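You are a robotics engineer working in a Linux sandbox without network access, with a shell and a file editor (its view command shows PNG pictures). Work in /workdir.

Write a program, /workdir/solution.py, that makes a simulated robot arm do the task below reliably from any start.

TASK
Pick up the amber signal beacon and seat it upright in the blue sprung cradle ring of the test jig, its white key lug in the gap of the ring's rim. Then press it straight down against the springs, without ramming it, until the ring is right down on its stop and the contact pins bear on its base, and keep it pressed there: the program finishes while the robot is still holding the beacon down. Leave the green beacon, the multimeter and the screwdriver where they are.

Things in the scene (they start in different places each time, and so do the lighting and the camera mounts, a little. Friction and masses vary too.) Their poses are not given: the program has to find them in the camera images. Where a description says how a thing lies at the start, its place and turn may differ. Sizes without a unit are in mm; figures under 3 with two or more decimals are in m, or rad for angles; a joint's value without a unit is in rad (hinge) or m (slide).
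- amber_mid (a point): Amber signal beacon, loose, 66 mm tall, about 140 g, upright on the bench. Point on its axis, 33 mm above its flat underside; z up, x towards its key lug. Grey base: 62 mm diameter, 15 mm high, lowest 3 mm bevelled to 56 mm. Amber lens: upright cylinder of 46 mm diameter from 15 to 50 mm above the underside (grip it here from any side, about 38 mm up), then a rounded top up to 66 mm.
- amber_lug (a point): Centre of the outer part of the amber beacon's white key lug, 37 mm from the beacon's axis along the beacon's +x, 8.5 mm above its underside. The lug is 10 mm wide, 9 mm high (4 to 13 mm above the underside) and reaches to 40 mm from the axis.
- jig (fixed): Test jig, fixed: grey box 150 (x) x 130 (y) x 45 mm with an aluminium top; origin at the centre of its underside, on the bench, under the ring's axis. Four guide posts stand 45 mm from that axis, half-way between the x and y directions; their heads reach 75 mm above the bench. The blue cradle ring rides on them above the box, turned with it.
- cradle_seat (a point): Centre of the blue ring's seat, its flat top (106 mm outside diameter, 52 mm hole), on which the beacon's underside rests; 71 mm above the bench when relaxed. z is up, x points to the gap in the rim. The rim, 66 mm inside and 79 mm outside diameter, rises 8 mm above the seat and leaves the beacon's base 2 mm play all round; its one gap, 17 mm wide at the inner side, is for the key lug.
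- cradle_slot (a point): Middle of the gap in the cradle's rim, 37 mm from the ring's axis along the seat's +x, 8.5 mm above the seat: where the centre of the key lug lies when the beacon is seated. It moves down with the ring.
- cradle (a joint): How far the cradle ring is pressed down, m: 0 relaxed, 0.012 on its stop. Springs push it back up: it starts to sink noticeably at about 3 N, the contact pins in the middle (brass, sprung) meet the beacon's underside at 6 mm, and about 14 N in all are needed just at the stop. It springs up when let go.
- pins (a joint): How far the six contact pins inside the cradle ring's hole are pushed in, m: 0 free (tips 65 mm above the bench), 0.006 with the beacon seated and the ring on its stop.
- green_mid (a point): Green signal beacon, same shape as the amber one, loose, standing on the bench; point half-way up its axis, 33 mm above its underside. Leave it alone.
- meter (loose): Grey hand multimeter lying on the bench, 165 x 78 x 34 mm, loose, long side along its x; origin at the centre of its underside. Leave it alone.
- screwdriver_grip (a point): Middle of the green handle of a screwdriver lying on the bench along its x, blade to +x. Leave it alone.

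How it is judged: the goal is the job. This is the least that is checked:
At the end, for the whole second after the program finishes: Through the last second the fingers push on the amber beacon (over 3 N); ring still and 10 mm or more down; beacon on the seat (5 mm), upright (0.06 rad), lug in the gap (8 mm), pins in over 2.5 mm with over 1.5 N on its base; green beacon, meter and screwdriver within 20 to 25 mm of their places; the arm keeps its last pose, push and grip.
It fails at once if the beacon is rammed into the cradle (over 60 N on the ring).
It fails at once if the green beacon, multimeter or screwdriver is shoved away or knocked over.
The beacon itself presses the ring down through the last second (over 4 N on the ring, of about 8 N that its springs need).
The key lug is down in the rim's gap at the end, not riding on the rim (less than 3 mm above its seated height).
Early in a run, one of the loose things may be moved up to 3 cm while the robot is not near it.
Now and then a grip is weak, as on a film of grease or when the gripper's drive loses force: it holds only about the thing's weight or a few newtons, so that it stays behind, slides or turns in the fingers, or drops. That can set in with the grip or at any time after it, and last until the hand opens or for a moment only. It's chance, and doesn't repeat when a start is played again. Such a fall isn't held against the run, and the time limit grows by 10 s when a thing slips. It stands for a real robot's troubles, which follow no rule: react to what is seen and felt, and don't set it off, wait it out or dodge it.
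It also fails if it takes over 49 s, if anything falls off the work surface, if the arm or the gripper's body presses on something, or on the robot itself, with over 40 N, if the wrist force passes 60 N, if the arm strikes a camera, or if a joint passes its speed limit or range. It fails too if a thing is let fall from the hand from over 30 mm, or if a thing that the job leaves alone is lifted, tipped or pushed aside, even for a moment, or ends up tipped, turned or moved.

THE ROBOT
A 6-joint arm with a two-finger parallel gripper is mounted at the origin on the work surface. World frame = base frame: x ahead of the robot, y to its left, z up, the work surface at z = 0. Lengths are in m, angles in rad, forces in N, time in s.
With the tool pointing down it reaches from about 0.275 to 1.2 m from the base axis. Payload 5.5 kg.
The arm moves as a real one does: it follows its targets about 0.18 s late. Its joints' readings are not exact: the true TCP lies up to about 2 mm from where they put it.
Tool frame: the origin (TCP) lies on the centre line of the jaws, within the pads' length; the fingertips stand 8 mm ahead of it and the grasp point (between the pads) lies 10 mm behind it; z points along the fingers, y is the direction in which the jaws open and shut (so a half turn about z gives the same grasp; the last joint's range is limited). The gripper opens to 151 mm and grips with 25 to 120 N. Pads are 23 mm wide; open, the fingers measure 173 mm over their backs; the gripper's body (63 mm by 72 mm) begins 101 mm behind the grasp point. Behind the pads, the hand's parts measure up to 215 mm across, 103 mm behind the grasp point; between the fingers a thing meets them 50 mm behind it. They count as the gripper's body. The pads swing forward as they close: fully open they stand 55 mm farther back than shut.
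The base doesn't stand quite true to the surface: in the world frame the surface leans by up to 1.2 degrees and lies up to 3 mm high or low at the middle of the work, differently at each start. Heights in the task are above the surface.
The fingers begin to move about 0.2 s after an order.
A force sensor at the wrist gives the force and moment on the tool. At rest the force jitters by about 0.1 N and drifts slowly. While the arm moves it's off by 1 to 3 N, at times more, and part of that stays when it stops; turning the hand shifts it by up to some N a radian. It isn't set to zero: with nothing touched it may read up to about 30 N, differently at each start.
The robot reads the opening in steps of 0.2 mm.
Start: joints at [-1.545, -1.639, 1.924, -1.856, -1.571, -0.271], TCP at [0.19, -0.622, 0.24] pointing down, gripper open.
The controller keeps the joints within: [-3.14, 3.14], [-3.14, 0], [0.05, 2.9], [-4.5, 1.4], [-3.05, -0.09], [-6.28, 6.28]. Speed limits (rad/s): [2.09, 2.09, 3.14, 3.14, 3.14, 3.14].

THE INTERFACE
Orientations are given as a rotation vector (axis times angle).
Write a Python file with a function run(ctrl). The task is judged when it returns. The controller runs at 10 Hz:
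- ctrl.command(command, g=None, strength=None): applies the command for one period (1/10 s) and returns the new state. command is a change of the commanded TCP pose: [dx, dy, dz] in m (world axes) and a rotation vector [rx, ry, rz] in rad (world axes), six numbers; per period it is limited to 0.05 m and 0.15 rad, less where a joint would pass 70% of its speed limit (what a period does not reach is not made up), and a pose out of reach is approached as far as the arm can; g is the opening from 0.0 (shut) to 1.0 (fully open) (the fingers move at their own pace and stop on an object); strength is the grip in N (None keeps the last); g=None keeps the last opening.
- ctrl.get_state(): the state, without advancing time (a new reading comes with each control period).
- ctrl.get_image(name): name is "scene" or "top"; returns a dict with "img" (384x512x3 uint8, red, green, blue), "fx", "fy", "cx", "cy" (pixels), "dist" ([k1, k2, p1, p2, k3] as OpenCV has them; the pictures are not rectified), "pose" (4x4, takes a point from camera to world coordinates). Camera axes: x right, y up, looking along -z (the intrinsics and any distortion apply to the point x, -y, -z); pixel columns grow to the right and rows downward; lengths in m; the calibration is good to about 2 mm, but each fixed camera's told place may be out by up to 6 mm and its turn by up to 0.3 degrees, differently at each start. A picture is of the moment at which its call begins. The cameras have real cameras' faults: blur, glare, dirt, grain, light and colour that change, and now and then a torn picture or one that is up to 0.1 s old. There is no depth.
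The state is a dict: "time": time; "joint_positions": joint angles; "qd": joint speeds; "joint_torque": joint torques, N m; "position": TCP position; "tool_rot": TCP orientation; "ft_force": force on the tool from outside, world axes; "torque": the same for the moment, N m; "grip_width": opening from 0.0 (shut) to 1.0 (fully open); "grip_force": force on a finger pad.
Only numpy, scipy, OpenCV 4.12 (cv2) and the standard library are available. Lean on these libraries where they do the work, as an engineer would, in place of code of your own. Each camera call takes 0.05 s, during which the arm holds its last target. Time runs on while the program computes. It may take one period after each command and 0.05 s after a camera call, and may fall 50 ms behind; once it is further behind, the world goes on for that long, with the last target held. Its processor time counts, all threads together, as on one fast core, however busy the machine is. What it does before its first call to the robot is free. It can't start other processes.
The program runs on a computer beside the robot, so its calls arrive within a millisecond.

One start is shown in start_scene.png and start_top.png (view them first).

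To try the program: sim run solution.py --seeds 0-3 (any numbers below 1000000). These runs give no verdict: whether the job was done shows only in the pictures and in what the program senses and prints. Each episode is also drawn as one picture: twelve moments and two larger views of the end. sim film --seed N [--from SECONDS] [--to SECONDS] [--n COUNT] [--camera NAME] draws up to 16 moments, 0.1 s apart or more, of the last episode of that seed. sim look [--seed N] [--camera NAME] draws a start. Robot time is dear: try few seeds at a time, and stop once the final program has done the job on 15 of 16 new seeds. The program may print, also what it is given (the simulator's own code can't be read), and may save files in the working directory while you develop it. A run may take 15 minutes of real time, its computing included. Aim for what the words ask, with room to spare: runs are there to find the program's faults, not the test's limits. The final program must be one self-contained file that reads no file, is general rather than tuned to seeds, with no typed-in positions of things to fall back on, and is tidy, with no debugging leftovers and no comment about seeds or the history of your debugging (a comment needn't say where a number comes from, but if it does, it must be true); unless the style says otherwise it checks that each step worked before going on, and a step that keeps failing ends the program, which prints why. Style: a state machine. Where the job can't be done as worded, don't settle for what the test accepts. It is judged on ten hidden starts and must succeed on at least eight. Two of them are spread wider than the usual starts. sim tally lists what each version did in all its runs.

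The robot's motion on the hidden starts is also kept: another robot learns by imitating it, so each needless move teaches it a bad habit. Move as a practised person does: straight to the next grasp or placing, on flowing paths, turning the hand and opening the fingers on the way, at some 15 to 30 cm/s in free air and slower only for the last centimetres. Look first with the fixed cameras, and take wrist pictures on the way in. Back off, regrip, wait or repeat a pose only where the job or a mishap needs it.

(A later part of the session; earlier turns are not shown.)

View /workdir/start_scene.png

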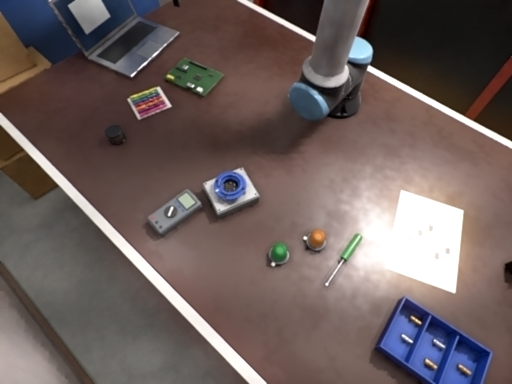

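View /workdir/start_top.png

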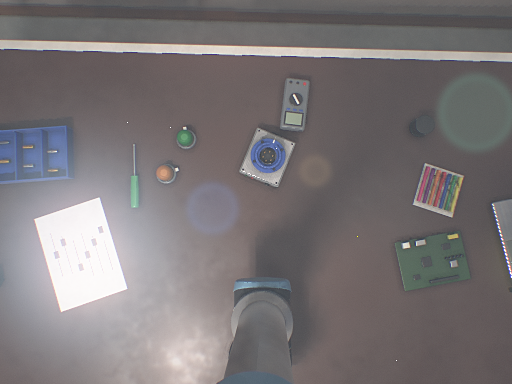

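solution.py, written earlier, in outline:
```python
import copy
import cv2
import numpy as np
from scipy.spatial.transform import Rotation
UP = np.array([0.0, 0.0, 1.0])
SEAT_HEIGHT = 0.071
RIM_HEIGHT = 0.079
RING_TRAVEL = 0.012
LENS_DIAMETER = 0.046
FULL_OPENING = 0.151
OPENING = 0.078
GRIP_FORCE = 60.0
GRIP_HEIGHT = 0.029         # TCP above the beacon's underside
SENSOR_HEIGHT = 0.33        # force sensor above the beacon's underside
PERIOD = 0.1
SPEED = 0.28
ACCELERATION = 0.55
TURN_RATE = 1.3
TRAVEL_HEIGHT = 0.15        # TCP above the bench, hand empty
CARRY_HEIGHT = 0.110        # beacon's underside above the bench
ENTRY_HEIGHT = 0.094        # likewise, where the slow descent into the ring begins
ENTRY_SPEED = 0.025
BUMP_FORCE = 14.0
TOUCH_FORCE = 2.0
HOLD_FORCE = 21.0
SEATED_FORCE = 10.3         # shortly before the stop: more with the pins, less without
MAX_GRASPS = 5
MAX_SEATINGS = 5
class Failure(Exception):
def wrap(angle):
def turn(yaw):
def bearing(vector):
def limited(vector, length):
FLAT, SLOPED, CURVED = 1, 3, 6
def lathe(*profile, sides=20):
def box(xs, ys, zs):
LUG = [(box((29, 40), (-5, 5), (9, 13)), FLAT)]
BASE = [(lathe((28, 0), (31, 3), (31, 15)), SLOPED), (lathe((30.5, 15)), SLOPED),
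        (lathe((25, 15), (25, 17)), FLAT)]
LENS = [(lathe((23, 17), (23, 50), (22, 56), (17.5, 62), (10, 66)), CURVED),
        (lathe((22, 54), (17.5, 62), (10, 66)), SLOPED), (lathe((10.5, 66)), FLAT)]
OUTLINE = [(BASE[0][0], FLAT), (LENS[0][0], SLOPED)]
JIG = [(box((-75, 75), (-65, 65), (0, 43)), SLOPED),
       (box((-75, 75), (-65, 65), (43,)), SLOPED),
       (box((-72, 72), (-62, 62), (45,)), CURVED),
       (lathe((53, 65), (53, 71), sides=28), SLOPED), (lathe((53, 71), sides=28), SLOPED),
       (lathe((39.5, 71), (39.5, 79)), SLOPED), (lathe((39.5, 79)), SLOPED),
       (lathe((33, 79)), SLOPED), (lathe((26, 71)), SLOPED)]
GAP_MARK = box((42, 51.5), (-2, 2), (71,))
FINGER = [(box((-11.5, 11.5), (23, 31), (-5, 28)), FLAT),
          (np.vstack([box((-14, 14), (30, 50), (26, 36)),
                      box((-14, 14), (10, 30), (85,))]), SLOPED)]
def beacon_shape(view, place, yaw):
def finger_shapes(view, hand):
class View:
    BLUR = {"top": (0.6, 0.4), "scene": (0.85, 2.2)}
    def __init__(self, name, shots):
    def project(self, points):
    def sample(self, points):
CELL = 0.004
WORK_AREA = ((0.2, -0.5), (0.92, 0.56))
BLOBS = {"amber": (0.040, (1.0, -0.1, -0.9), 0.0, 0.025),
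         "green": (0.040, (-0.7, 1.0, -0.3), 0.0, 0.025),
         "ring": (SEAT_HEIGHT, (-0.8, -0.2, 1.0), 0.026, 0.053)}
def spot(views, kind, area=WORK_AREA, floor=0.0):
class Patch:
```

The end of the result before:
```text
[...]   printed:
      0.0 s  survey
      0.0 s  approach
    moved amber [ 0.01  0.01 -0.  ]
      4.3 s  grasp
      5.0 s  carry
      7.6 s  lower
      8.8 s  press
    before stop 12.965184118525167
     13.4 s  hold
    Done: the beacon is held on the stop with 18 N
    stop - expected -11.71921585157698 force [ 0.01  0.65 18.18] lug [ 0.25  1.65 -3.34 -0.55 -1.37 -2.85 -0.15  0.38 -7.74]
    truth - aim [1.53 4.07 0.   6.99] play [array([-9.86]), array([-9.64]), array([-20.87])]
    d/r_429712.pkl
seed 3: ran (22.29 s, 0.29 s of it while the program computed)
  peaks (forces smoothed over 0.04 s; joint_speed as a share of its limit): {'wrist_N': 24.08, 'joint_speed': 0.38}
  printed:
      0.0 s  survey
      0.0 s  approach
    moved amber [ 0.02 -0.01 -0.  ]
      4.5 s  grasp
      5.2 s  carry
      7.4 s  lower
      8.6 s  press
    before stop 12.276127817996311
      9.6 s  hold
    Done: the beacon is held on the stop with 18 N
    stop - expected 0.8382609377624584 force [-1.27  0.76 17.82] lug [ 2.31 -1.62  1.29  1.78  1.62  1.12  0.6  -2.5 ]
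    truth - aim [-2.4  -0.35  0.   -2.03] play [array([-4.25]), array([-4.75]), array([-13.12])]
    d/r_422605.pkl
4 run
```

```bash
cd /workdir; cat > tr.py <<'E'
import pickle,sys,numpy as np
np.set_printoptions(precision=2,suppress=True,linewidth=200)
out,ev=pickle.load(open(sys.argv[1],'rb'));a,b=map(float,sys.argv[2:4]);w0=None
for e in ev:
    if e[0]=='cmd' and a<=e[3]['time']<=b:
        s=e[3];w=np.r_[s['ft_force'],s['torque']]
        if w0 is None:w0=w
        print('%.2f'%s['time'],np.array(e[1])[[0,1,2,5]]*[1e3,1e3,1e3,57.3],s['position']*1e3,(w-w0)[:3],(w-w0)[3:],'%.1f %.1f'%(s['grip_width']*151,s['grip_force']))
E
python3 tr.py d/r_443014.pkl 8.1 15; echo; python3 tr.py d/r_429712.pkl 8.3 14
```

```bash
cd /workdir; python3 tr.py d/r_440550.pkl 0 12.3
```

```text
8.19 [ 0.13  0.08 -3.75  0.  ] [536.42  33.4  112.95] [0. 0. 0.] [0. 0. 0.] 43.2 61.7
8.34 [-0.09 -0.03 -3.75  0.  ] [536.54  33.45 109.22] [ 0.26 -0.86  0.18] [ 0.01  0.   -0.  ] 43.2 61.7
8.44 [-0.04  0.08 -2.    0.  ] [536.56  33.43 106.53] [-0.2  -0.33 -0.29] [ 0.   -0.01 -0.01] 43.2 61.7
8.54 [-0.01  0.02 -2.    0.  ] [536.48  33.48 103.96] [-0.17 -0.2  -0.24] [ 0. -0.  0.] 43.2 61.7
8.64 [-0.    0.01 -2.    0.  ] [536.49  33.52 101.83] [-0.96 -0.4   3.08] [0.08 0.32 0.02] 43.2 62.0
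8.74 [-0.01 -0.   -2.    0.  ] [536.6   33.51  99.88] [-0.85 -0.53  3.75] [0.13 0.43 0.02] 43.2 62.1
8.84 [-0.01 -0.   -2.    0.  ] [536.68  33.51  97.96] [-1.09 -0.58  5.06] [0.17 0.54 0.02] 43.2 62.2
8.94 [-0.01 -0.   -1.69  0.  ] [536.68  33.48  96.01] [-1.87 -0.41  6.21] [0.21 0.68 0.03] 43.2 62.3
9.04 [-0.03 -0.   -0.85  0.  ] [536.81  33.48  94.38] [-1.85 -0.15  8.34] [0.34 0.88 0.03] 43.2 62.6
9.14 [-0.03  0.   -0.42  0.  ] [536.87  33.46  93.18] [-2.1   0.12 10.37] [0.4  1.04 0.02] 43.2 62.7
9.24 [-0.04  0.01 -0.35  0.  ] [536.9   33.45  92.42] [-2.57  0.26 11.31] [0.46 1.19 0.03] 43.2 62.9
9.34 [-0.05  0.01 -0.35  0.  ] [536.92  33.45  91.96] [-2.79  0.13 11.89] [0.46 1.19 0.03] 43.2 62.9
9.44 [-0.06  0.01 -0.35  0.  ] [536.9   33.45  91.57] [-2.92  0.18 12.46] [0.46 1.24 0.03] 43.2 63.0
9.54 [-0.06  0.01 -0.35  0.  ] [536.88  33.44  91.23] [-2.6   0.32 12.83] [0.47 1.25 0.03] 43.2 63.0
9.64 [-0.05  0.01 -0.35  0.  ] [536.93  33.41  90.98] [-2.59  0.1  13.36] [0.46 1.26 0.02] 43.2 63.1
9.74 [-0.05  0.01 -0.35  0.  ] [536.85  33.42  90.59] [-2.54  0.15 14.31] [0.46 1.25 0.03] 43.2 63.1
9.84 [-0.05  0.01 -0.35  0.  ] [536.86  33.42  90.3 ] [-2.75  0.16 14.47] [0.45 1.25 0.02] 43.2 63.2
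9.94 [-0.05  0.01 -0.35  0.  ] [536.86  33.41  90.01] [-3.31  0.12 16.22] [0.45 1.42 0.03] 43.2 63.4
10.04 [-0.07  0.01 -0.35  0.  ] [537.02  33.38  89.89] [-4.24  0.2  21.25] [0.73 2.   0.03] 43.2 63.9
10.14 [-0.09  0.01  0.01  0.  ] [537.19  33.32  89.81] [-5.04  0.48 24.89] [0.87 2.35 0.03] 43.2 64.3
10.24 [-0.11  0.02  0.06  0.  ] [537.24  33.3   89.78] [-5.39  0.78 26.33] [0.93 2.52 0.02] 43.2 64.5
10.34 [-0.12  0.02  0.08  0.  ] [537.18  33.34  89.79] [-4.24  0.72 24.94] [0.86 2.1  0.02] 43.2 64.4
10.44 [-0.09  0.02  0.06  0.  ] [537.15  33.37  89.84] [-2.5   0.39 22.99] [0.72 1.38 0.02] 43.2 64.2
10.54 [-0.05  0.01  0.03  0.  ] [537.11  33.32  89.88] [-1.16  0.16 20.64] [0.58 0.73 0.01] 43.2 63.9
10.64 [-0.02  0.01 -0.    0.  ] [537.06  33.35  89.88] [ 0.   -0.09 19.3 ] [0.48 0.29 0.01] 43.2 63.8
10.74 [ 0.    0.   -0.02  0.  ] [537.06  33.32  89.91] [ 0.6  -0.02 18.84] [0.44 0.11 0.01] 43.2 63.7
10.84 [0.   0.   2.43 0.  ] [537.    33.36  90.01] [ 2.36 -0.52 14.08] [ 0.14 -0.79 -0.02] 43.2 63.2
10.94 [0.   0.   2.43 0.  ] [536.9   33.38  91.08] [ 3.39 -0.38 12.78] [ 0.08 -1.17 -0.02] 43.2 63.1
11.04 [0.   0.   2.43 0.  ] [536.81  33.37  92.92] [ 2.66 -1.09 10.15] [-0.06 -1.   -0.02] 43.2 62.8
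11.14 [0.   0.   2.43 0.  ] [536.52  33.4   94.96] [ 2.23 -0.92  7.04] [-0.11 -0.73 -0.02] 43.2 62.5
11.24 [0.   0.   2.43 0.  ] [536.15  33.54  97.02] [ 1.26 -0.72  4.58] [-0.09 -0.49 -0.01] 43.2 62.2
11.34 [0.   0.   2.43 0.  ] [535.96  33.57  99.25] [ 1.02 -0.53  3.59] [-0.07 -0.39 -0.01] 43.2 62.1
11.44 [0.   0.   2.43 0.  ] [535.84  33.62 101.54] [ 0.85 -1.23  2.38] [-0.04 -0.28 -0.01] 43.2 62.0
11.54 [0. 0. 0. 0.] [535.56  33.67 103.56] [ 0.44 -1.17 -0.16] [-0.24 -0.26  0.  ] 43.2 61.7
11.64 [0. 0. 0. 0.] [535.57  33.65 104.76] [ 0.79 -1.16 -0.34] [-0.22 -0.26  0.01] 43.2 61.7
11.74 [0. 0. 0. 0.] [535.55  33.65 105.19] [ 1.13 -1.27 -0.46] [-0.29 -0.36  0.01] 43.2 61.7
11.84 [0.4 0.  0.  0. ] [535.53  33.66 105.33] [ 0.68 -1.55 -0.45] [-0.29 -0.32  0.01] 43.2 61.7
11.94 [0.4 0.  0.  0. ] [535.66  33.72 105.35] [ 0.21 -1.01 -0.28] [-0.13 -0.08  0.02] 43.2 61.7
12.04 [0. 0. 0. 0.] [535.93  33.74 105.34] [ 0.41 -0.76 -0.21] [ 0.   -0.    0.01] 43.2 61.8
12.14 [-1.13  0.    0.    0.  ] [536.04  33.7  105.38] [ 0.08 -0.64 -0.34] [-0.01 -0.03  0.  ] 43.2 61.8
12.24 [-1.13  0.    0.    0.  ] [535.55  33.67 105.38] [ 1.15 -1.12 -0.11] [-0.22 -0.46  0.  ] 43.2 61.8
12.34 [0. 0. 0. 0.] [535.07  33.54 105.59] [ 4.   -2.48 -1.16] [-0.71 -1.65 -0.01] 43.2 61.8
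12.44 [0. 0. 0. 0.] [534.86  33.48 105.75] [ 5.63 -2.74 -1.33] [-0.86 -2.33 -0.01] 43.2 61.9
12.54 [0. 0. 0. 0.] [534.76  33.46 105.8 ] [ 5.93 -2.65 -1.72] [-0.89 -2.56 -0.01] 43.2 61.9
12.64 [-0.4  0.   0.   0. ] [534.78  33.42 105.86] [ 6.34 -2.71 -1.67] [-0.91 -2.75 -0.01] 43.2 61.9
12.74 [-0.4  0.   0.   0. ] [534.69  33.39 105.94] [ 7.5  -3.05 -1.58] [-1.01 -3.24 -0.01] 43.2 61.9
12.84 [0. 0. 0. 0.] [534.48  33.36 106.  ] [ 8.98 -2.97 -2.35] [-1.11 -3.78 -0.02] 43.2 62.0
12.94 [1.51 0.   0.   0.  ] [534.5   33.34 106.05] [ 8.5  -2.99 -2.03] [-1.05 -3.6  -0.02] 43.2 62.1
13.04 [1.51 0.   0.   0.  ] [534.89  33.45 105.92] [ 3.84 -1.97  0.66] [-0.6  -1.64 -0.  ] 43.2 62.3
13.14 [0. 0. 0. 0.] [535.42  33.59 105.6 ] [ 0.5 -1.   0.4] [-0.26 -0.18  0.02] 43.2 62.4
13.24 [0. 0. 0. 0.] [535.85  33.7  105.39] [ 0.08 -0.65  0.15] [-0.   -0.01  0.01] 43.2 62.4
13.34 [0. 0. 0. 0.] [536.01  33.74 105.33] [ 0.08 -0.26  0.15] [ 0.   -0.01  0.  ] 43.2 62.4
13.44 [-1.11  0.    0.    0.  ] [536.07  33.73 105.36] [ 0.03 -0.67  0.02] [-0.   -0.03  0.01] 43.2 62.4
13.54 [0. 0. 0. 0.] [535.63  33.68 105.37] [ 0.8  -0.77  0.01] [-0.15 -0.31 -0.01] 43.2 62.4
13.64 [0. 0. 0. 0.] [535.46  33.65 105.49] [ 1.53 -1.24 -0.34] [-0.33 -0.61 -0.  ] 43.2 62.4
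13.74 [0. 0. 0. 0.] [535.34  33.64 105.5 ] [ 1.96 -1.48 -0.12] [-0.39 -0.72 -0.01] 43.2 62.4
13.84 [0.  0.4 0.  0. ] [535.33  33.7  105.51] [ 1.98 -1.59 -0.74] [-0.47 -0.81 -0.01] 43.2 62.4
13.94 [0.  0.4 0.  0. ] [535.34  33.85 105.53] [ 2.17 -2.34 -0.87] [-0.81 -0.88  0.02] 43.2 62.4
14.04 [0. 0. 0. 0.] [535.38  33.97 105.58] [ 2.43 -3.48 -0.52] [-1.28 -0.96  0.04] 43.2 62.4
14.14 [ 0.   -1.12  0.    0.  ] [535.42  33.96 105.61] [ 2.09 -3.22 -0.51] [-1.18 -0.94  0.04] 43.2 62.4
14.24 [ 0.   -1.12  0.    0.  ] [535.4   33.67 105.58] [ 1.76 -0.83  0.16] [-0.3  -0.68 -0.02] 43.2 62.4
14.34 [0. 0. 0. 0.] [535.21  33.01 105.47] [ 0.66 -0.09  0.12] [ 0.11 -0.36  0.  ] 43.2 62.4
14.44 [0. 0. 0. 0.] [535.21  32.56 105.43] [ 0.77 -0.09 -0.54] [ 0.15 -0.45 -0.01] 43.2 62.4
14.54 [0. 0. 0. 0.] [535.22  32.38 105.46] [1.01 0.11 0.01] [ 0.16 -0.44 -0.01] 43.2 62.4
14.64 [ 0.  -0.4  0.   0. ] [535.19  32.32 105.44] [ 0.91  0.19 -0.03] [ 0.17 -0.46 -0.  ] 43.2 62.4
14.74 [ 0.  -0.4  0.   0. ] [535.18  32.1  105.42] [ 0.94 -0.12  0.07] [ 0.16 -0.47 -0.01] 43.2 62.4
14.84 [ 0.  -0.4  0.   0. ] [535.18  31.75 105.43] [1.23 0.08 0.07] [ 0.17 -0.51 -0.01] 43.2 62.4
14.94 [ 0.  -0.4  0.   0. ] [535.22  31.43 105.44] [ 1.07  0.94 -0.1 ] [ 0.5  -0.56 -0.01] 43.2 62.4

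8.44 [ 0.05  0.59 -3.75  0.  ] [ 570.12 -133.14  108.33] [0. 0. 0.] [0. 0. 0.] 43.5 55.2
8.54 [-0.05  0.19 -2.    0.  ] [ 570.11 -132.93  105.59] [-0.26  0.58 -0.19] [ 0.01 -0.01 -0.01] 43.5 55.2
8.64 [-0.01  0.06 -2.    0.  ] [ 570.07 -132.71  103.08] [-0.21 -0.08 -0.13] [ 0.02 -0.01 -0.  ] 43.5 55.2
8.74 [-0.    0.02 -2.    0.  ] [ 570.09 -132.59  100.89] [-0.19  0.58 -0.48] [ 0.02  0.   -0.01] 43.5 55.2
8.84 [-0.    0.01 -2.    0.  ] [ 570.11 -132.56   98.89] [-1.21 -0.26  3.38] [-0.17  0.27  0.02] 43.5 54.9
8.94 [-0.01 -0.01 -2.    0.  ] [ 570.17 -132.6    96.98] [-2.03  0.4   3.46] [0.04 0.64 0.04] 43.5 54.9
9.04 [-0.03  0.   -2.    0.  ] [ 570.15 -132.61   94.98] [-2.31  0.04  4.6 ] [0.03 0.78 0.04] 43.5 55.1
9.14 [-0.04 -0.   -1.78  0.  ] [ 570.21 -132.68   93.11] [-2.27 -0.17  5.27] [0.03 0.86 0.03] 43.5 55.2
9.24 [-0.04 -0.01 -0.89  0.  ] [ 570.26 -132.7    91.38] [-2.77  0.73  7.33] [0.23 1.   0.04] 43.5 55.7
9.34 [-0.05  0.01 -0.45  0.  ] [ 570.3  -132.7    90.11] [-2.03  1.55  7.77] [0.49 0.71 0.05] 43.7 55.3
9.44 [-0.04  0.02 -0.35  0.  ] [ 570.28 -132.66   89.28] [-1.8   1.29  7.76] [0.47 0.65 0.05] 43.7 55.2
9.54 [-0.03  0.02 -0.35  0.  ] [ 570.27 -132.65   88.74] [-1.91  0.95  7.53] [0.44 0.58 0.05] 43.7 55.2
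9.64 [-0.03  0.01 -0.35  0.  ] [ 570.29 -132.65   88.37] [-1.5   0.92  8.1 ] [0.37 0.52 0.04] 43.7 55.2
9.74 [-0.02  0.01 -0.35  0.  ] [ 570.25 -132.69   87.97] [-1.29  0.89  7.73] [0.34 0.46 0.04] 43.7 55.2
9.84 [-0.02  0.01 -0.35  0.  ] [ 570.25 -132.68   87.66] [-1.47  0.72  7.82] [0.31 0.42 0.04] 43.7 55.2
9.94 [-0.02  0.01 -0.35  0.  ] [ 570.24 -132.66   87.29] [-1.41  0.54  7.69] [0.29 0.4  0.03] 43.7 55.2
10.04 [-0.02  0.   -0.35  0.  ] [ 570.24 -132.68   86.98] [-1.41  1.    7.82] [0.28 0.36 0.03] 43.7 55.2
10.14 [-0.02  0.01 -0.35  0.  ] [ 570.23 -132.68   86.62] [-1.11  0.86  7.47] [0.25 0.34 0.03] 43.7 55.2
10.24 [-0.01  0.01 -0.35  0.  ] [ 570.23 -132.67   86.29] [-1.08  0.54  7.66] [0.24 0.3  0.03] 43.7 55.2
10.34 [-0.01  0.   -0.35  0.  ] [ 570.2  -132.64   85.91] [-1.15  0.57  7.73] [0.22 0.3  0.03] 44.0 55.2
10.44 [-0.01  0.   -0.35  0.  ] [ 570.22 -132.68   85.59] [-0.76  0.57  7.57] [0.21 0.27 0.03] 44.0 55.2
10.54 [-0.    0.   -0.35  0.  ] [ 570.18 -132.66   85.21] [-1.02  0.55  7.37] [0.2  0.26 0.03] 44.0 55.2
10.64 [-0.01  0.   -0.35  0.  ] [ 570.19 -132.65   84.89] [-0.89  0.59  7.51] [0.19 0.27 0.03] 44.0 55.2
10.74 [-0.01  0.   -0.35  0.  ] [ 570.21 -132.68   84.56] [-0.92  0.81  7.36] [0.19 0.26 0.03] 44.0 55.2
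10.84 [-0.01  0.01 -0.35  0.  ] [ 570.2  -132.68   84.19] [-0.93  0.36  7.42] [0.19 0.25 0.03] 44.0 55.2
10.94 [-0.01  0.   -0.35  0.  ] [ 570.16 -132.69   83.83] [-0.9   0.44  7.47] [0.18 0.24 0.03] 44.0 55.2
11.04 [-0.01  0.   -0.35  0.  ] [ 570.17 -132.66   83.49] [-0.73  0.56  7.6 ] [0.18 0.23 0.02] 44.0 55.2
11.14 [-0.    0.   -0.35  0.  ] [ 570.16 -132.68   83.16] [-0.67  0.42  7.35] [0.17 0.23 0.02] 44.0 55.2
11.24 [ 0.    0.   -0.35  0.  ] [ 570.16 -132.69   82.81] [-0.84  0.35  7.69] [0.17 0.24 0.03] 44.0 55.2
11.34 [-0.    0.   -0.35  0.  ] [ 570.17 -132.65   82.43] [-0.9   0.47  7.4 ] [0.16 0.22 0.03] 44.0 55.2
11.44 [-0.01  0.   -0.35  0.  ] [ 570.17 -132.67   82.08] [-0.88  0.2   7.51] [0.17 0.22 0.03] 44.0 55.2
11.54 [-0.   -0.   -0.35  0.  ] [ 570.16 -132.69   81.76] [-0.79  0.35  7.67] [0.17 0.21 0.02] 44.0 55.2
11.64 [-0.    0.   -0.35  0.  ] [ 570.17 -132.65   81.41] [-0.88  0.81  7.4 ] [0.17 0.22 0.03] 44.0 55.2
11.74 [-0.01  0.01 -0.35  0.  ] [ 570.11 -132.63   81.  ] [-0.91  0.51  7.62] [0.16 0.21 0.02] 44.2 55.2
11.84 [-0.01  0.   -0.35  0.  ] [ 570.12 -132.64   80.66] [-0.73  0.61  7.81] [0.22 0.28 0.03] 44.2 55.3
11.94 [-0.    0.   -0.35  0.  ] [ 570.16 -132.66   80.35] [-0.9   0.58  8.55] [0.28 0.35 0.03] 44.2 55.2
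12.04 [-0.01  0.   -0.35  0.  ] [ 570.19 -132.67   80.06] [-1.19  0.66  8.85] [0.34 0.42 0.03] 44.2 55.3
12.14 [-0.01  0.   -0.35  0.  ] [ 570.16 -132.64   79.7 ] [-1.25  1.08  9.08] [0.39 0.48 0.04] 44.2 55.2
12.24 [-0.02  0.01 -0.35  0.  ] [ 570.17 -132.67   79.41] [-1.26  1.05  9.55] [0.45 0.54 0.03] 44.2 55.3
12.34 [-0.02  0.01 -0.35  0.  ] [ 570.18 -132.64   79.07] [-1.5   1.19 10.05] [0.51 0.61 0.04] 44.2 55.3
12.44 [-0.02  0.02 -0.35  0.  ] [ 570.12 -132.61   78.66] [-1.52  1.24 10.45] [0.55 0.67 0.03] 44.2 55.3
12.54 [-0.02  0.02 -0.35  0.  ] [ 570.15 -132.63   78.35] [-1.87  1.4  11.03] [0.58 0.7  0.04] 44.2 55.3
12.64 [-0.03  0.02 -0.35  0.  ] [ 570.15 -132.63   78.05] [-2.2   1.25 11.67] [0.63 0.75 0.04] 44.2 55.3
12.74 [-0.04  0.02 -0.35  0.  ] [ 570.14 -132.6    77.73] [-1.99  1.62 11.94] [0.65 0.77 0.04] 44.2 55.3
12.84 [-0.03  0.03 -0.35  0.  ] [ 570.13 -132.61   77.41] [-1.88  1.77 12.36] [0.69 0.8  0.04] 44.2 55.3
12.94 [-0.03  0.03 -0.35  0.  ] [ 570.13 -132.59   77.06] [-2.27  1.53 12.97] [0.72 0.81 0.04] 44.2 55.3
13.04 [-0.04  0.02 -0.35  0.  ] [ 570.1  -132.53   76.74] [-2.13  1.76 13.15] [0.73 0.82 0.05] 44.2 55.2
13.14 [-0.04  0.03 -0.35  0.  ] [ 570.11 -132.58   76.44] [-2.13  1.73 13.64] [0.76 0.82 0.03] 44.2 55.2
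13.24 [-0.04  0.03 -0.35  0.  ] [ 570.11 -132.53   76.13] [-2.51  1.77 13.82] [0.8  0.85 0.04] 44.2 55.3
13.34 [-0.05  0.03 -0.35  0.  ] [ 570.11 -132.54   75.8 ] [-2.2   1.69 14.49] [0.8  0.84 0.04] 44.2 55.3
13.44 [-0.04  0.03 -0.35  0.  ] [ 570.09 -132.56   75.55] [-4.55  2.66 20.4 ] [1.3  1.84 0.07] 44.2 55.8
13.54 [-0.1   0.05 -0.01  0.  ] [ 570.16 -132.58   75.44] [-6.91  3.55 25.27] [1.73 2.73 0.07] 44.5 55.7
13.64 [-0.16  0.08  0.07  0.  ] [ 570.16 -132.58   75.43] [-6.91  3.72 26.49] [1.81 2.88 0.1 ] 44.5 55.3
13.74 [-0.16  0.08  0.08  0.  ] [ 570.11 -132.58   75.46] [-5.65  3.1  24.7 ] [1.55 2.32 0.07] 44.5 55.1
13.84 [-0.13  0.06  0.06  0.  ] [ 570.08 -132.53   75.49] [-3.57  2.35 22.02] [1.13 1.47 0.05] 44.5 54.8
13.94 [-0.07  0.04  0.02  0.  ] [ 570.01 -132.51   75.52] [-1.69  1.55 19.56] [0.79 0.76 0.04] 44.5 54.1
```

```text
0.72 [ 1.32  2.97 -0.27 -0.  ] [ 190.2  -621.37  240.  ] [0. 0. 0.] [0. 0. 0.] 151.0 0.0
0.82 [ 8.73 19.59 -1.79 -0.01] [ 191.37 -618.79  239.74] [-1.09 -1.5   0.36] [-0.26  0.12 -0.  ] 151.0 0.0
0.93 [ 7.8  17.51 -1.6  -0.01] [ 196.12 -608.19  238.73] [-0.28 -0.64 -0.6 ] [-0.09  0.04 -0.  ] 141.1 0.0
1.02 [10.04 22.52 -2.05 -0.03] [ 203.18 -592.7   237.48] [ 1.11  0.27 -0.11] [-0.08  0.03  0.01] 127.1 0.0
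1.12 [11.34 25.44 -2.32 -0.05] [ 212.   -573.25  235.8 ] [-0.3   0.24  0.08] [-0.06  0.02 -0.01] 109.8 0.0
1.23 [11.36 25.49 -2.32 -0.07] [ 222.29 -550.51  233.86] [ 0.31  0.12 -0.04] [-0.01  0.   -0.  ] 89.6 0.0
1.32 [11.36 25.49 -2.32 -0.08] [ 233.31 -526.05  231.64] [-0.68  0.43 -0.25] [ 0.03 -0.01  0.01] 78.0 0.0
1.43 [11.36 25.49 -2.32 -0.09] [ 244.61 -500.89  229.37] [ 0.26  0.24 -1.13] [ 0.06 -0.02 -0.  ] 78.0 0.0
1.52 [11.36 25.49 -2.32 -0.09] [ 255.98 -475.51  227.09] [-0.47  0.92  0.4 ] [ 0.05 -0.02 -0.  ] 78.0 0.0
1.62 [11.36 25.49 -2.32 -0.09] [ 267.37 -450.08  224.74] [0.29 1.2  0.97] [ 0.07 -0.03  0.  ] 78.0 0.0
1.73 [11.36 25.49 -2.32 -0.09] [ 278.79 -424.6   222.4 ] [ 0.53  1.22 -0.34] [ 0.07 -0.02  0.01] 78.0 0.0
1.82 [11.36 25.49 -2.32 -0.09] [ 290.21 -399.16  220.07] [0.22 0.63 0.21] [ 0.06 -0.04 -0.  ] 78.0 0.0
1.93 [11.36 25.49 -2.32 -0.09] [ 301.61 -373.66  217.67] [ 1.29  0.8  -0.1 ] [ 0.07 -0.03 -0.  ] 78.0 0.0
2.02 [11.36 25.49 -2.32 -0.09] [ 312.97 -348.21  215.31] [ 0.78  0.77 -0.48] [ 0.07 -0.02  0.01] 78.0 0.0
2.12 [11.36 25.49 -2.32 -0.09] [ 324.38 -322.76  212.98] [-0.57  0.66  0.11] [ 0.08 -0.02 -0.  ] 78.0 0.0
2.23 [11.36 25.49 -2.32 -0.09] [ 335.8  -297.33  210.66] [-0.47  0.18  0.48] [ 0.06 -0.01 -0.  ] 78.0 0.0
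2.33 [11.36 25.49 -2.32 -0.09] [ 347.22 -271.86  208.28] [0.31 1.18 0.35] [ 0.07 -0.02 -0.01] 78.0 0.0
2.42 [11.36 25.49 -2.32 -0.09] [ 358.54 -246.43  205.9 ] [ 0.18  0.6  -0.61] [ 0.06 -0.03  0.  ] 78.0 0.0
2.52 [11.36 25.49 -2.32 -0.09] [ 369.92 -220.96  203.55] [-0.81  0.16  0.01] [ 0.07 -0.03  0.  ] 78.0 0.0
2.62 [11.36 25.49 -2.32 -0.09] [ 381.26 -195.54  201.22] [ 0.41 -0.03 -0.09] [ 0.06 -0.01 -0.01] 78.0 0.0
2.73 [11.36 25.49 -2.32 -0.09] [ 392.61 -170.13  198.83] [ 0.74  1.03 -1.28] [ 0.07 -0.02 -0.  ] 78.0 0.0
2.83 [11.36 25.49 -2.32 -0.09] [ 403.94 -144.7   196.52] [-0.    0.94  0.24] [ 0.07 -0.02 -0.01] 78.0 0.0
2.92 [11.36 25.49 -2.32 -0.09] [ 415.27 -119.28  194.2 ] [ 1.34  0.23 -0.23] [ 0.07 -0.02  0.  ] 78.0 0.0
3.17 [18.45 41.99 -3.73 -0.15] [433.55 -76.45 190.34] [-1.59 -2.78 -0.28] [-0.47  0.25 -0.  ] 78.0 0.0
3.27 [18.58 41.92 -3.78 -0.15] [444.76 -53.18 188.43] [-0.39 -1.61  0.69] [-0.27  0.14 -0.01] 78.0 0.0
3.52 [18.72 41.86 -3.79 -0.15] [469.81   5.   183.07] [-0.6  -2.06 -0.49] [-0.37  0.22  0.  ] 78.0 0.0
3.62 [18.68 41.87 -3.81 -0.15] [481.55  29.73 181.07] [-1.2  -1.73 -1.05] [-0.25  0.12  0.  ] 78.0 0.0
3.88 [20.16 31.98 -3.9  -1.95] [507.3   88.59 175.44] [-0.72 -1.39 -0.  ] [-0.22  0.24  0.01] 78.0 0.0
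3.98 [19.3  37.7  -3.85 -0.87] [519.4  108.57 173.51] [-1.35 -1.23  0.93] [-0.24  0.13  0.01] 78.0 0.0
4.24 [19.08 40.26 -3.83 -4.03] [546.52 159.68 167.76] [-0.9  -2.78  0.71] [-0.39  0.22  0.02] 78.0 0.0
4.34 [18.83 41.23 -3.82 -1.65] [558.34 182.87 165.89] [-0.85 -2.1  -0.51] [-0.25  0.13  0.01] 78.0 0.0
4.54 [18.65 41.3  -5.7  -0.68] [582.58 235.31 160.75] [ 0.13 -0.62 -0.36] [-0.22  0.16  0.02] 78.0 0.0
4.64 [ 14.92  33.26 -28.08  -0.26] [595.52 262.31 156.24] [ 1.48 -0.45  2.43] [-0.03  0.02  0.01] 78.0 0.0
4.84 [  3.4    7.46 -45.38  -0.1 ] [616.14 309.16 129.13] [1.03 1.25 3.64] [ 0.31 -0.11  0.01] 78.0 0.0
4.94 [ -0.    -0.07 -28.28  -0.04] [620.89 319.07 103.86] [2.15 1.57 1.44] [ 0.29 -0.14  0.01] 78.0 0.0
5.04 [-0.   -0.03 -8.95 -0.02] [622.15 323.5   74.95] [ 0.87  0.23 -2.65] [ 0.19 -0.09  0.01] 78.0 0.0
5.14 [-0.   -0.01 -6.56 -0.01] [622.08 325.01  55.41] [-0.32 -0.03 -2.94] [ 0.14 -0.05  0.01] 78.0 0.0
5.24 [-0.   -0.   -3.54 -0.  ] [622.32 325.57  44.15] [ 1.05 -0.12 -0.73] [ 0.13 -0.05  0.02] 78.0 0.0
5.34 [-0.   -0.   -2.08 -0.  ] [622.36 325.74  37.42] [ 0.76  0.44 -0.27] [ 0.12 -0.05  0.02] 78.0 0.0
5.44 [-0. -0. -0. -0.] [622.44 325.8   33.66] [0.54 0.25 0.  ] [ 0.1  -0.05  0.  ] 78.0 0.0
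5.54 [0. 0. 0. 0.] [622.47 325.87  31.97] [ 0.92  0.16 -0.18] [ 0.11 -0.05  0.01] 78.0 0.0
5.64 [0. 0. 0. 0.] [622.51 325.86  31.37] [ 0.76  0.37 -0.03] [ 0.11 -0.05  0.02] 78.0 0.0
5.74 [0. 0. 0. 0.] [622.56 325.87  31.18] [ 1.11  0.35 -0.04] [ 0.12 -0.06  0.01] 63.6 0.0
5.84 [0. 0. 0. 0.] [622.57 325.9   31.11] [1.7  0.21 1.22] [ 0.15 -0.86  0.02] 47.7 1.7
5.94 [0. 0. 0. 0.] [623.19 326.04  31.71] [0.71 0.42 6.57] [0.16 0.19 0.02] 43.7 62.4
6.04 [0. 0. 0. 0.] [623.12 326.05  31.67] [0.74 0.29 6.87] [0.15 0.2  0.02] 43.7 62.4
6.14 [ 0.    0.    2.83 -0.  ] [623.04 326.    31.76] [1.47 0.4  0.78] [ 0.16 -0.25  0.01] 43.7 61.8
6.24 [ 0.    0.    8.18 -0.  ] [622.35 325.83  32.93] [ 0.44  0.38 -2.14] [ 0.1  -0.04  0.01] 43.7 61.6
6.34 [ 0.    0.   13.74  0.  ] [622.26 325.8   38.11] [ 0.7   0.26 -2.18] [ 0.12 -0.06  0.01] 43.7 61.6
6.44 [ 0.    0.   19.25  0.05] [622.25 325.78  48.13] [ 0.42  0.51 -2.84] [ 0.12 -0.05  0.02] 43.7 61.6
6.54 [-0.27 -2.1  23.18  1.59] [622.42 325.59  63.39] [ 0.09 -0.05 -2.14] [ 0.15 -0.05  0.01] 43.7 61.6
6.64 [-0.97 -7.57 18.38  3.15] [622.54 324.29  82.82] [ 1.22  0.82 -0.91] [ 0.25 -0.07  0.01] 43.7 61.6
6.74 [ -1.71 -13.34  12.76   4.42] [622.19 319.55 102.19] [ 0.61  1.35 -0.06] [ 0.3  -0.06  0.01] 43.7 61.6
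6.84 [ -2.51 -19.53   7.17   6.4 ] [621.03 309.84 118.04] [1.09 1.35 0.4 ] [ 0.33 -0.06  0.01] 43.7 61.6
6.94 [ -3.02 -23.5    1.5    7.4 ] [619.13 294.55 128.97] [0.27 1.82 0.41] [ 0.27 -0.05 -0.  ] 43.7 61.6
7.04 [ -3.05 -23.76   0.     7.45] [616.56 274.59 134.68] [-0.24  0.76  0.12] [ 0.14  0.   -0.01] 43.7 61.6
7.14 [ -3.05 -23.76   0.     7.45] [613.71 252.23 137.01] [-0.82  1.45  0.63] [ 0.06  0.   -0.02] 43.7 61.6
7.24 [ -3.05 -23.76   0.     7.45] [610.7  228.97 137.77] [-0.65  1.29 -1.97] [ 0.   -0.01 -0.03] 43.7 61.6
7.34 [ -3.05 -23.76   0.     7.45] [607.65 205.36 138.04] [-0.01  0.04 -0.83] [-0.03  0.01 -0.04] 43.7 61.6
7.44 [ -3.05 -23.76   0.     7.45] [604.58 181.65 138.08] [-2.54  1.77 -1.56] [-0.06 -0.   -0.06] 43.7 61.6
7.54 [ -3.05 -23.76   0.     7.45] [601.53 157.91 138.08] [-1.92  1.11 -1.51] [-0.1   0.   -0.07] 43.7 61.6
7.64 [ -3.05 -23.76   0.     7.45] [598.5  134.17 138.09] [-2.79 -0.43 -1.45] [-0.13 -0.04 -0.09] 43.7 61.6
7.74 [ -3.05 -23.76   0.     7.45] [595.52 110.47 138.13] [-3.27  0.22 -0.93] [-0.15 -0.03 -0.11] 43.7 61.6
7.84 [ -3.05 -23.76   0.     7.45] [592.43  86.74 138.1 ] [-2.58 -0.32 -0.82] [-0.18 -0.06 -0.13] 43.7 61.6
7.94 [ -3.05 -23.76   0.     7.45] [589.34  63.   138.04] [-3.89 -0.51 -0.2 ] [-0.21 -0.07 -0.15] 43.7 61.6
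8.04 [ -3.05 -23.76   0.     7.45] [586.31  39.25 138.02] [-3.78 -1.14 -1.63] [-0.23 -0.11 -0.16] 43.7 61.6
8.14 [ -3.05 -23.76   0.     7.45] [583.27  15.57 138.02] [-4.57 -2.28 -1.08] [-0.24 -0.12 -0.18] 43.7 61.6
8.24 [ -3.05 -23.76   0.     7.45] [580.23  -8.17 138.  ] [-3.44 -2.01 -0.65] [-0.27 -0.16 -0.19] 43.7 61.6
8.34 [ -3.25 -25.32   0.     7.18] [577.16 -32.03 137.98] [-4.16 -3.18  0.1 ] [-0.24 -0.18 -0.2 ] 43.7 61.6
8.44 [ -3.15 -24.52   0.     4.48] [574.08 -56.49 138.01] [-4.53 -3.6  -1.12] [-0.28 -0.22 -0.21] 43.7 61.6
8.54 [ -2.45 -19.07  -0.15   1.75] [570.98 -80.67 138.01] [-3.53 -3.9  -1.39] [-0.38 -0.22 -0.22] 43.7 61.6
8.64 [ -1.8  -14.05  -1.8    0.33] [ 568.14 -102.16  137.82] [-3.74 -5.8  -1.12] [-0.43 -0.24 -0.22] 43.7 61.6
8.79 [-0.36 -9.97 -9.55  0.  ] [ 565.15 -124.64  136.04] [-2.99 -4.06 -0.23] [-0.36 -0.23 -0.23] 43.7 61.6
8.94 [ 0.77 -0.07 -4.89  0.  ] [ 563.89 -137.1   129.28] [-4.2  -4.98 -1.2 ] [-0.44 -0.23 -0.22] 43.7 61.6
9.19 [ 0.67  0.26 -3.75  0.  ] [ 564.09 -141.56  122.06] [-3.55 -4.29 -0.67] [-0.3  -0.25 -0.23] 43.7 61.6
9.34 [-0.11  0.24 -3.75  0.  ] [ 564.59 -141.6   118.9 ] [-3.08 -3.63 -0.84] [-0.28 -0.27 -0.23] 43.7 61.6
9.49 [ 0.02  0.1  -3.75  0.  ] [ 564.68 -141.5   115.28] [-3.66 -3.89 -0.98] [-0.27 -0.27 -0.23] 43.7 61.6
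9.64 [ 0.11  0.13 -3.75  0.  ] [ 564.7  -141.37  111.55] [-2.99 -4.35 -0.74] [-0.28 -0.26 -0.22] 43.7 61.6
9.79 [ 0.03  0.01 -3.75  0.  ] [ 564.81 -141.24  107.8 ] [-3.7  -3.71 -0.92] [-0.28 -0.28 -0.22] 43.7 61.6
9.89 [ 0.02  0.03 -2.    0.  ] [ 564.85 -141.16  105.1 ] [-3.95 -4.07 -1.07] [-0.29 -0.26 -0.22] 43.7 61.6
9.99 [ 0.01  0.01 -2.    0.  ] [ 564.83 -141.15  102.55] [-3.84 -3.6  -1.18] [-0.29 -0.26 -0.23] 43.7 61.6
10.09 [ 0.  0. -2.  0.] [ 564.89 -141.16  100.41] [-3.43 -3.68 -0.84] [-0.27 -0.27 -0.23] 43.7 61.6
10.19 [ 0.  0. -2.  0.] [ 564.88 -141.11   98.31] [-4.21 -3.61  1.63] [-0.4   0.03 -0.21] 43.7 61.9
10.29 [ 0.  0. -2.  0.] [ 565.   -141.22   96.44] [-4.39 -3.89  2.58] [-0.07  0.12 -0.2 ] 43.7 62.0
10.39 [-0. -0. -2.  0.] [ 565.05 -141.21   94.5 ] [-4.72 -3.22  3.14] [ 0.02  0.24 -0.19] 43.7 62.1
10.49 [-0.01  0.01 -1.76  0.  ] [ 565.07 -141.23   92.57] [-5.01 -3.43  4.28] [ 0.08  0.32 -0.2 ] 43.7 62.2
10.59 [-0.02  0.   -0.88  0.  ] [ 565.14 -141.31   90.86] [-5.26 -2.94  6.99] [ 0.2   0.51 -0.18] 43.7 62.4
10.69 [-0.03  0.01 -0.44  0.  ] [ 565.23 -141.33   89.67] [-5.79 -2.82  8.74] [ 0.33  0.74 -0.17] 43.7 62.6
10.79 [-0.04  0.02 -0.35  0.  ] [ 565.24 -141.36   88.89] [-6.45 -2.95  9.5 ] [ 0.37  0.79 -0.17] 43.7 62.7
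10.89 [-0.06  0.02 -0.35  0.  ] [ 565.28 -141.37   88.43] [-6.25 -2.78 10.47] [ 0.4   0.83 -0.17] 43.7 62.8
10.99 [-0.05  0.02 -0.35  0.  ] [ 565.25 -141.37   88.03] [-6.45 -2.47 10.42] [ 0.42  0.86 -0.17] 43.7 62.9
11.09 [-0.06  0.03 -0.35  0.  ] [ 565.24 -141.4    87.68] [-6.33 -2.66 11.01] [ 0.41  0.87 -0.16] 43.7 62.9
11.19 [-0.05  0.02 -0.35  0.  ] [ 565.19 -141.41   87.36] [-6.57 -2.65 11.36] [ 0.4   0.88 -0.17] 43.7 62.9
11.29 [-0.06  0.02 -0.35  0.  ] [ 565.18 -141.37   87.06] [-6.59 -2.96 11.58] [ 0.37  0.85 -0.17] 43.7 63.0
11.39 [-0.06  0.02 -0.35  0.  ] [ 565.17 -141.39   86.7 ] [-6.47 -2.95 12.33] [ 0.37  0.83 -0.17] 43.7 63.0
11.49 [-0.06  0.02 -0.35  0.  ] [ 565.16 -141.41   86.42] [-6.47 -2.87 12.51] [ 0.36  0.8  -0.18] 43.7 63.1
11.59 [-0.06  0.02 -0.35  0.  ] [ 565.17 -141.4    86.13] [-6.28 -2.78 13.2 ] [ 0.36  0.79 -0.18] 43.7 63.1
11.69 [-0.05  0.02 -0.35  0.  ] [ 565.17 -141.44   85.88] [-8.12 -2.66 17.24] [ 0.55  1.46 -0.16] 43.7 63.6
11.79 [-0.1   0.02 -0.04  0.  ] [ 565.32 -141.53   85.8 ] [-7.49 -2.44 19.47] [ 0.72  1.43 -0.17] 43.7 63.9
11.89 [-0.08  0.03 -0.01  0.  ] [ 565.31 -141.55   85.73] [-7.78 -2.31 21.33] [ 0.88  1.66 -0.17] 43.7 64.0
11.99 [-0.09  0.03  0.02  0.  ] [ 565.32 -141.57   85.73] [-7.74 -2.   21.77] [ 0.89  1.55 -0.17] 43.7 64.1
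12.09 [0.   0.   2.51 0.  ] [ 565.26 -141.55   85.86] [-4.35 -2.68 15.75] [ 0.48  0.21 -0.21] 43.7 63.5
12.19 [0.   0.   2.51 0.  ] [ 565.18 -141.44   86.9 ] [-2.34 -3.9  11.31] [-0.03 -0.73 -0.25] 43.7 63.0
12.29 [0.   0.   2.51 0.  ] [ 565.17 -141.46   88.85] [-1.5  -4.11  8.8 ] [-0.28 -1.2  -0.27] 43.7 62.7
```

```bash
cd /workdir; cat > t8.py <<'E'
from solution import *
import pickle
np.set_printoptions(precision=1,suppress=True,linewidth=200)
for f in('589','557'):
    est,log,ims=pickle.load(open(f'd/e1_{f}.pkl','rb'))
    A,ay=est['amber']
    for n,tag,s,im in ims:
        if tag!='app':break
        if s['time']<.0:continue
        full=np.zeros((384,512,3),np.uint8);full[:]=np.median(im['img'],(0,1));full[60:300,120:400]=im['img'];im['img']=full
        v=View(n,[im]);(p,sc),=spot([v],'amber',(A[:2]-.08,A[:2]+.08))
        q,y=sight_beacon(v,p,None if n=='top' else ay)
        if n=='top': print('\n%.1f'%s['time'],(s['position']-A)[:2]*1e3,end=' ')
        print('|',n,'%.2f'%sc,(p-q)[:2]*1e3,(q-A)[:2]*1e3,'%.1f'%np.degrees(wrap(y-ay)),end=' ')
E
OMP_NUM_THREADS=1 python3 t8.py
```

```text

0.5 [-376.6 -881.3] | top 0.93 [0.5 0.9] [-4.5  3.1] 0.4 | scene 0.93 [-5.7 -0.8] [ 5.7 -3.2] 1.1 
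0.7 [-375.8 -879.3] | top 0.93 [0.5 0.9] [-4.5  3.1] 0.5 | scene 0.93 [-5.7 -0.8] [ 5.7 -3.2] 1.2 
0.9 [-373.4 -873.7] | top 0.93 [0.5 1. ] [-4.5  3. ] 0.5 | scene 0.93 [-5.4 -0.7] [ 5.4 -3.3] 0.9 
1.1 [-369.4 -864.3] | top 0.93 [0.6 0.9] [-4.6  3.1] 0.2 | scene 0.93 [-5.5 -0.7] [ 5.5 -3.3] 1.1 
1.3 [-363.8 -851.3] | top 0.93 [0.5 0.9] [-4.5  3.1] 0.4 | scene 0.93 [-5.7 -0.8] [ 5.7 -3.2] 1.1 
1.5 [-356.8 -834.9] | top 0.94 [0.5 0.8] [-4.5  3.2] 0.4 | scene 0.93 [-5.8 -0.9] [ 5.8 -3.1] 1.1 
1.7 [-348.3 -815.3] | top 0.93 [0.5 0.9] [-4.5  3.1] 0.6 | scene 0.93 [-5.7 -0.8] [ 5.7 -3.2] 1.2 
1.9 [-338.8 -792.9] | top 0.93 [0.6 0.9] [-4.6  3.1] 0.4 | scene 0.93 [-5.7 -0.8] [ 5.7 -3.2] 1.1 
2.1 [-328.  -767.8] | top 0.93 [0.5 0.9] [-4.5  3.1] 0.4 | scene 0.93 [-5.6 -0.7] [ 5.6 -3.3] 1.3 
2.3 [-316.2 -740.4] | top 0.93 [0.5 0.9] [-4.5  3.1] 0.5 | scene 0.93 [-5.5 -0.7] [ 5.5 -3.3] 1.0 
2.5 [-303.6 -710.9] | top 0.93 [0.5 0.9] [-4.5  3.1] 0.3 | scene 0.93 [-5.8 -0.8] [ 5.8 -3.2] 1.2 
2.7 [-290.1 -679.5] | top 0.93 [0.5 0.9] [-4.5  3.1] 0.4 | scene 0.93 [-5.8 -0.8] [ 5.8 -3.2] 1.3 
2.9 [-275.9 -646.5] | top 0.93 [0.5 0.9] [-4.5  3.1] 0.6 | scene 0.93 [-5.7 -0.8] [ 5.7 -3.2] 1.1 
3.1 [-261. -612.] | top 0.93 [1.3 2.7] [18.7 -6.7] -0.2 | scene 0.93 [-3.8 -2.5] [ 27.8 -13.5] 0.5 
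3.3 [-245.8 -576.4] | top 0.92 [1.2 2.7] [18.8 -6.7] -0.3 | scene 0.93 [-3.9 -2.5] [ 27.9 -13.5] 0.6 
3.5 [-230.1 -539.9] | top 0.93 [1.1 2.7] [18.9 -6.7] -0.2 | scene 0.93 [-7.7 -2.5] [ 27.7 -13.5] 0.4 
3.7 [-214.2 -502.8] | top 0.93 [1.1 2.8] [18.9 -6.8] -0.3 | scene 0.93 [-3.8 -2.5] [ 27.8 -13.5] 0.5 
3.9 [-198.2 -465.3] | top 0.93 [1.2 2.7] [18.8 -6.7] -0.2 | scene 0.93 [-7.7 -2.4] [ 27.7 -13.6] 0.5 
4.1 [-182.  -427.6] | top 0.93 [1.2 2.8] [18.8 -6.8] -0.1 | scene 0.93 [-7.7 -2.5] [ 27.7 -13.5] 0.5 
4.3 [-166. -390.] | top 0.93 [1.3 2.7] [18.7 -6.7] -0.3 | scene 0.93 [-3.8 -2.5] [ 27.8 -13.5] 0.5 
4.5 [-150.1 -352.8] | top 0.93 [1.2 2.7] [18.8 -6.7] -0.2 | scene 0.93 [-7.8 -2.5] [ 27.8 -13.5] 0.5 
4.7 [-134.5 -316.1] | top 0.93 [1.3 2.7] [18.7 -6.7] -0.4 | scene 0.93 [-3.8 -2.5] [ 27.8 -13.5] 0.5 
4.9 [-119.1 -280.2] | top 0.93 [1.2 2.7] [18.8 -6.7] -0.2 | scene 0.93 [-3.9 -2.5] [ 27.9 -13.5] 0.6 
5.1 [-104.3 -245.4] | top 0.93 [1.1 2.8] [18.9 -6.8] -0.1 | scene 0.93 [-7.7 -2.5] [ 27.7 -13.5] 0.4 
5.3 [ -90.1 -211.9] | top 0.93 [1.2 2.7] [18.8 -6.7] -0.3 | scene 0.93 [-3.7 -2.4] [ 27.7 -13.6] 0.5 
5.5 [ -76.5 -179.9] | top 0.93 [1.4 2.8] [18.6 -6.8] 0.1 | scene 0.93 [-7.6 -2.4] [ 27.6 -13.6] 0.5 
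5.7 [ -63.6 -149.7] | top 0.90 [1.5 1.9] [18.5 -5.9] -1.6 | scene 0.93 [-7.6 -2.4] [ 27.6 -13.6] 0.5 
5.9 [ -51.7 -121.7] | top 0.41 [ -5.9 -10.1] [81.9 30.1] -159.7 | scene 0.93 [-3.6 -2.4] [ 27.6 -13.6] 0.4 
6.1 [-40.7 -95.9] | top 0.84 [-7.7 -7.5] [83.7 87.5] -166.8 | scene 0.93 [-7.5 -2.3] [ 27.5 -13.7] 0.5 
6.3 [-30.8 -72.6] | top 0.52 [ 3.  -2.5] [-59.  -77.5] 17.4 | scene 0.93 [-3.5 -2.4] [ 27.5 -13.6] 0.4 
6.5 [-22.2 -52.2] | top 0.47 [4.3 3.6] [-48.3 -43.6] 3.5 | scene 0.93 [-3.4 -2.3] [ 27.4 -13.7] 0.5 
6.7 [-14.8 -34.8] | top 0.62 [-5.7  2.4] [-34.3 -18.4] -40.1 | scene 0.93 [-7.3 -2.1] [ 27.3 -13.9] 0.7 
6.9 [ -8.8 -20.7] | top 0.59 [-11.4   3.3] [-24.6   4.7] -126.3 | scene 0.93 [-3.6 -2.1] [ 27.6 -13.9] 0.8 
7.1 [ -4.3 -10.1] | top 0.39 [-4.5  0.7] [20.5 -8.7] -106.8 | scene 0.93 [-7.6 -2.1] [ 27.6 -13.9] 0.7 
7.3 [-1.5 -3.4] | top 0.47 [-5.9  0.8] [21.9 -4.8] 0.7 | scene 0.93 [-7.5 -2.2] [ 27.5 -13.8] 0.4 
0.4 [-353.3 -730. ] | top 0.90 [ 0.9 -0. ] [ 3.1 -4. ] -1.0 | scene 0.92 [-2.   0.3] [-2.   3.7] 6.3 
0.6 [-352.6 -728.3] | top 0.90 [ 1.6 -0.9] [ 2.4 -3.1] 0.9 | scene 0.92 [-2.1  0.2] [-1.9  3.8] 6.4 
0.8 [-350.3 -723.7] | top 0.89 [ 1.7 -0.2] [ 2.3 -3.8] 0.0 | scene 0.92 [-2.1  0.3] [-1.9  3.7] 6.3 
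1.0 [-346.5 -715.9] | top 0.90 [ 1.5 -0.5] [ 2.5 -3.5] 0.5 | scene 0.92 [-2.1  0.4] [-1.9  3.6] 6.1 
1.2 [-341.3 -705.1] | top 0.90 [ 1.3 -0.3] [ 2.7 -3.7] -0.6 | scene 0.92 [-2.1  0.3] [-1.9  3.7] 6.3 
1.4 [-334.7 -691.5] | top 0.90 [ 1.7 -0.7] [ 2.3 -3.3] 1.0 | scene 0.92 [-2.   0.4] [-2.   3.6] 6.7 
1.6 [-326.8 -675.3] | top 0.89 [ 1.4 -0.5] [ 2.6 -3.5] 0.2 | scene 0.92 [-2.1  0.3] [-1.9  3.7] 6.6 
1.8 [-317.8 -656.8] | top 0.91 [2.2 0.9] [17.8  7.1] 0.8 | scene 0.93 [-4.4 -2.1] [12.4 14.1] 6.9 
2.0 [-307.7 -636. ] | top 0.90 [2.3 0.9] [17.7  7.1] 0.2 | scene 0.93 [-4.4 -2.1] [12.4 14.1] 6.1 
2.2 [-296.7 -613.3] | top 0.89 [2.5 2. ] [17.5  6. ] -0.6 | scene 0.93 [-4.5 -2.2] [12.5 14.2] 6.0 
2.4 [-284.8 -588.9] | top 0.90 [2.8 1.4] [17.2  6.6] 0.2 | scene 0.93 [-4.5 -2.2] [12.5 14.2] 6.7 
2.6 [-272.2 -562.9] | top 0.90 [2.8 1.1] [17.2  6.9] 0.3 | scene 0.93 [-4.4 -2. ] [12.4 14. ] 7.7 
2.8 [-258.9 -535.5] | top 0.89 [2.4 1.3] [17.6  6.7] 0.1 | scene 0.93 [-4.4 -2.1] [12.4 14.1] 6.6 
3.0 [-245.  -506.9] | top 0.90 [2.1 1.2] [17.9  6.8] -1.0 | scene 0.93 [-4.4 -2.1] [12.4 14.1] 7.3 
3.2 [-230.7 -477.5] | top 0.90 [2.7 1.2] [17.3  6.8] -0.2 | scene 0.93 [-4.4 -2.1] [12.4 14.1] 6.3 
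3.4 [-216.1 -447.2] | top 0.90 [2.5 1.4] [17.5  6.6] -0.0 | scene 0.93 [-4.3 -2.1] [12.3 14.1] 6.6 
3.6 [-201.1 -416.5] | top 0.90 [-1.7  1. ] [17.7  7. ] 2.0 | scene 0.93 [-4.3 -2.1] [12.3 14.1] 4.9 
3.8 [-186.1 -385.3] | top 0.90 [1.8 1.2] [18.2  6.8] 0.5 | scene 0.93 [-4.2 -1.9] [12.2 13.9] 4.1 
4.0 [-170.9 -354.1] | top 0.90 [1.9 1.3] [18.1  6.7] -0.9 | scene 0.93 [-4.2 -2. ] [12.2 14. ] 6.7 
4.2 [-155.9 -323. ] | top 0.90 [2.6 0.9] [17.4  7.1] 0.8 | scene 0.93 [-4.2 -1.7] [12.2 13.7] 6.6 
4.4 [-140.9 -292.1] | top 0.90 [-1.5  1. ] [17.5  7. ] 0.0 | scene 0.93 [-4.2 -1.8] [12.2 13.8] 7.1 
4.6 [-126.2 -261.7] | top 0.89 [-1.3  1.7] [17.3  6.3] 1.1 | scene 0.93 [-4.2 -1.6] [12.2 13.6] 7.7 
4.8 [-111.9 -232. ] | top 0.90 [2.6 1.1] [17.4  6.9] 0.5 | scene 0.93 [-4.1 -1.6] [12.1 13.6] 7.2 
5.0 [ -98.  -203.1] | top 0.91 [2.2 0.9] [17.8  7.1] 0.1 | scene 0.93 [-4.2 -1.7] [12.2 13.7] 6.9 
5.2 [ -84.6 -175.4] | top 0.90 [3.  0.9] [17.   7.1] 1.4 | scene 0.93 [-4.  -1.6] [12.  13.6] 7.7 
5.4 [ -71.8 -149. ] | top 0.90 [-0.9  1.2] [16.9  6.8] 0.5 | scene 0.93 [-4.1 -1.7] [12.1 13.7] 7.9 
5.6 [ -59.8 -124. ] | top 0.91 [2.2 0.7] [17.8  7.3] 0.6 | scene 0.93 [-4.2 -1.7] [12.2 13.7] 6.8 
5.8 [ -48.5 -100.8] | top 0.90 [-1.8  1.5] [17.8  6.5] -0.9 | scene 0.93 [-4.2 -1.7] [12.2 13.7] 7.8 
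6.0 [-38.3 -79.4] | top 0.86 [1.5 0. ] [18.5  8. ] 104.1 | scene 0.93 [-4.2 -1.7] [12.2 13.7] 7.8 
6.2 [-29.  -60.1] | top 0.32 [-5.5 -5.8] [81.5 45.8] 51.8 | scene 0.93 [-4.3 -1.8] [12.3 13.8] 7.5 
6.4 [-20.8 -43.2] | top 0.55 [-3.9 -6. ] [39.9 82. ] 74.7 | scene 0.93 [-4.4 -1.9] [12.4 13.9] 9.0 
6.6 [-13.9 -28.8] | top 0.47 [-4.6 -1.9] [-75.4 -78.1] 166.7 | scene 0.93 [-4.7 -2. ] [12.7 14. ] 6.6 
6.8 [ -8.3 -17.2] | top 0.55 [-2.4 -1.5] [-41.6 -78.5] -87.4 | scene 0.93 [-4.4 -1.9] [12.4 13.9] 0.6 
7.0 [-4.1 -8.5] | top 0.40 [ 2.5 -0.6] [ 49.5 -79.4] -175.5 | scene 0.93 [-5.2 -2.7] [13.2 14.7] -5.4 
7.2 [-1.4 -2.9] | top 0.37 [-9.5 -3.6] [-26.5 -56.4] -79.1 | scene 0.93 [-3.9 -1.1] [15.9 17.1] -5.7
```

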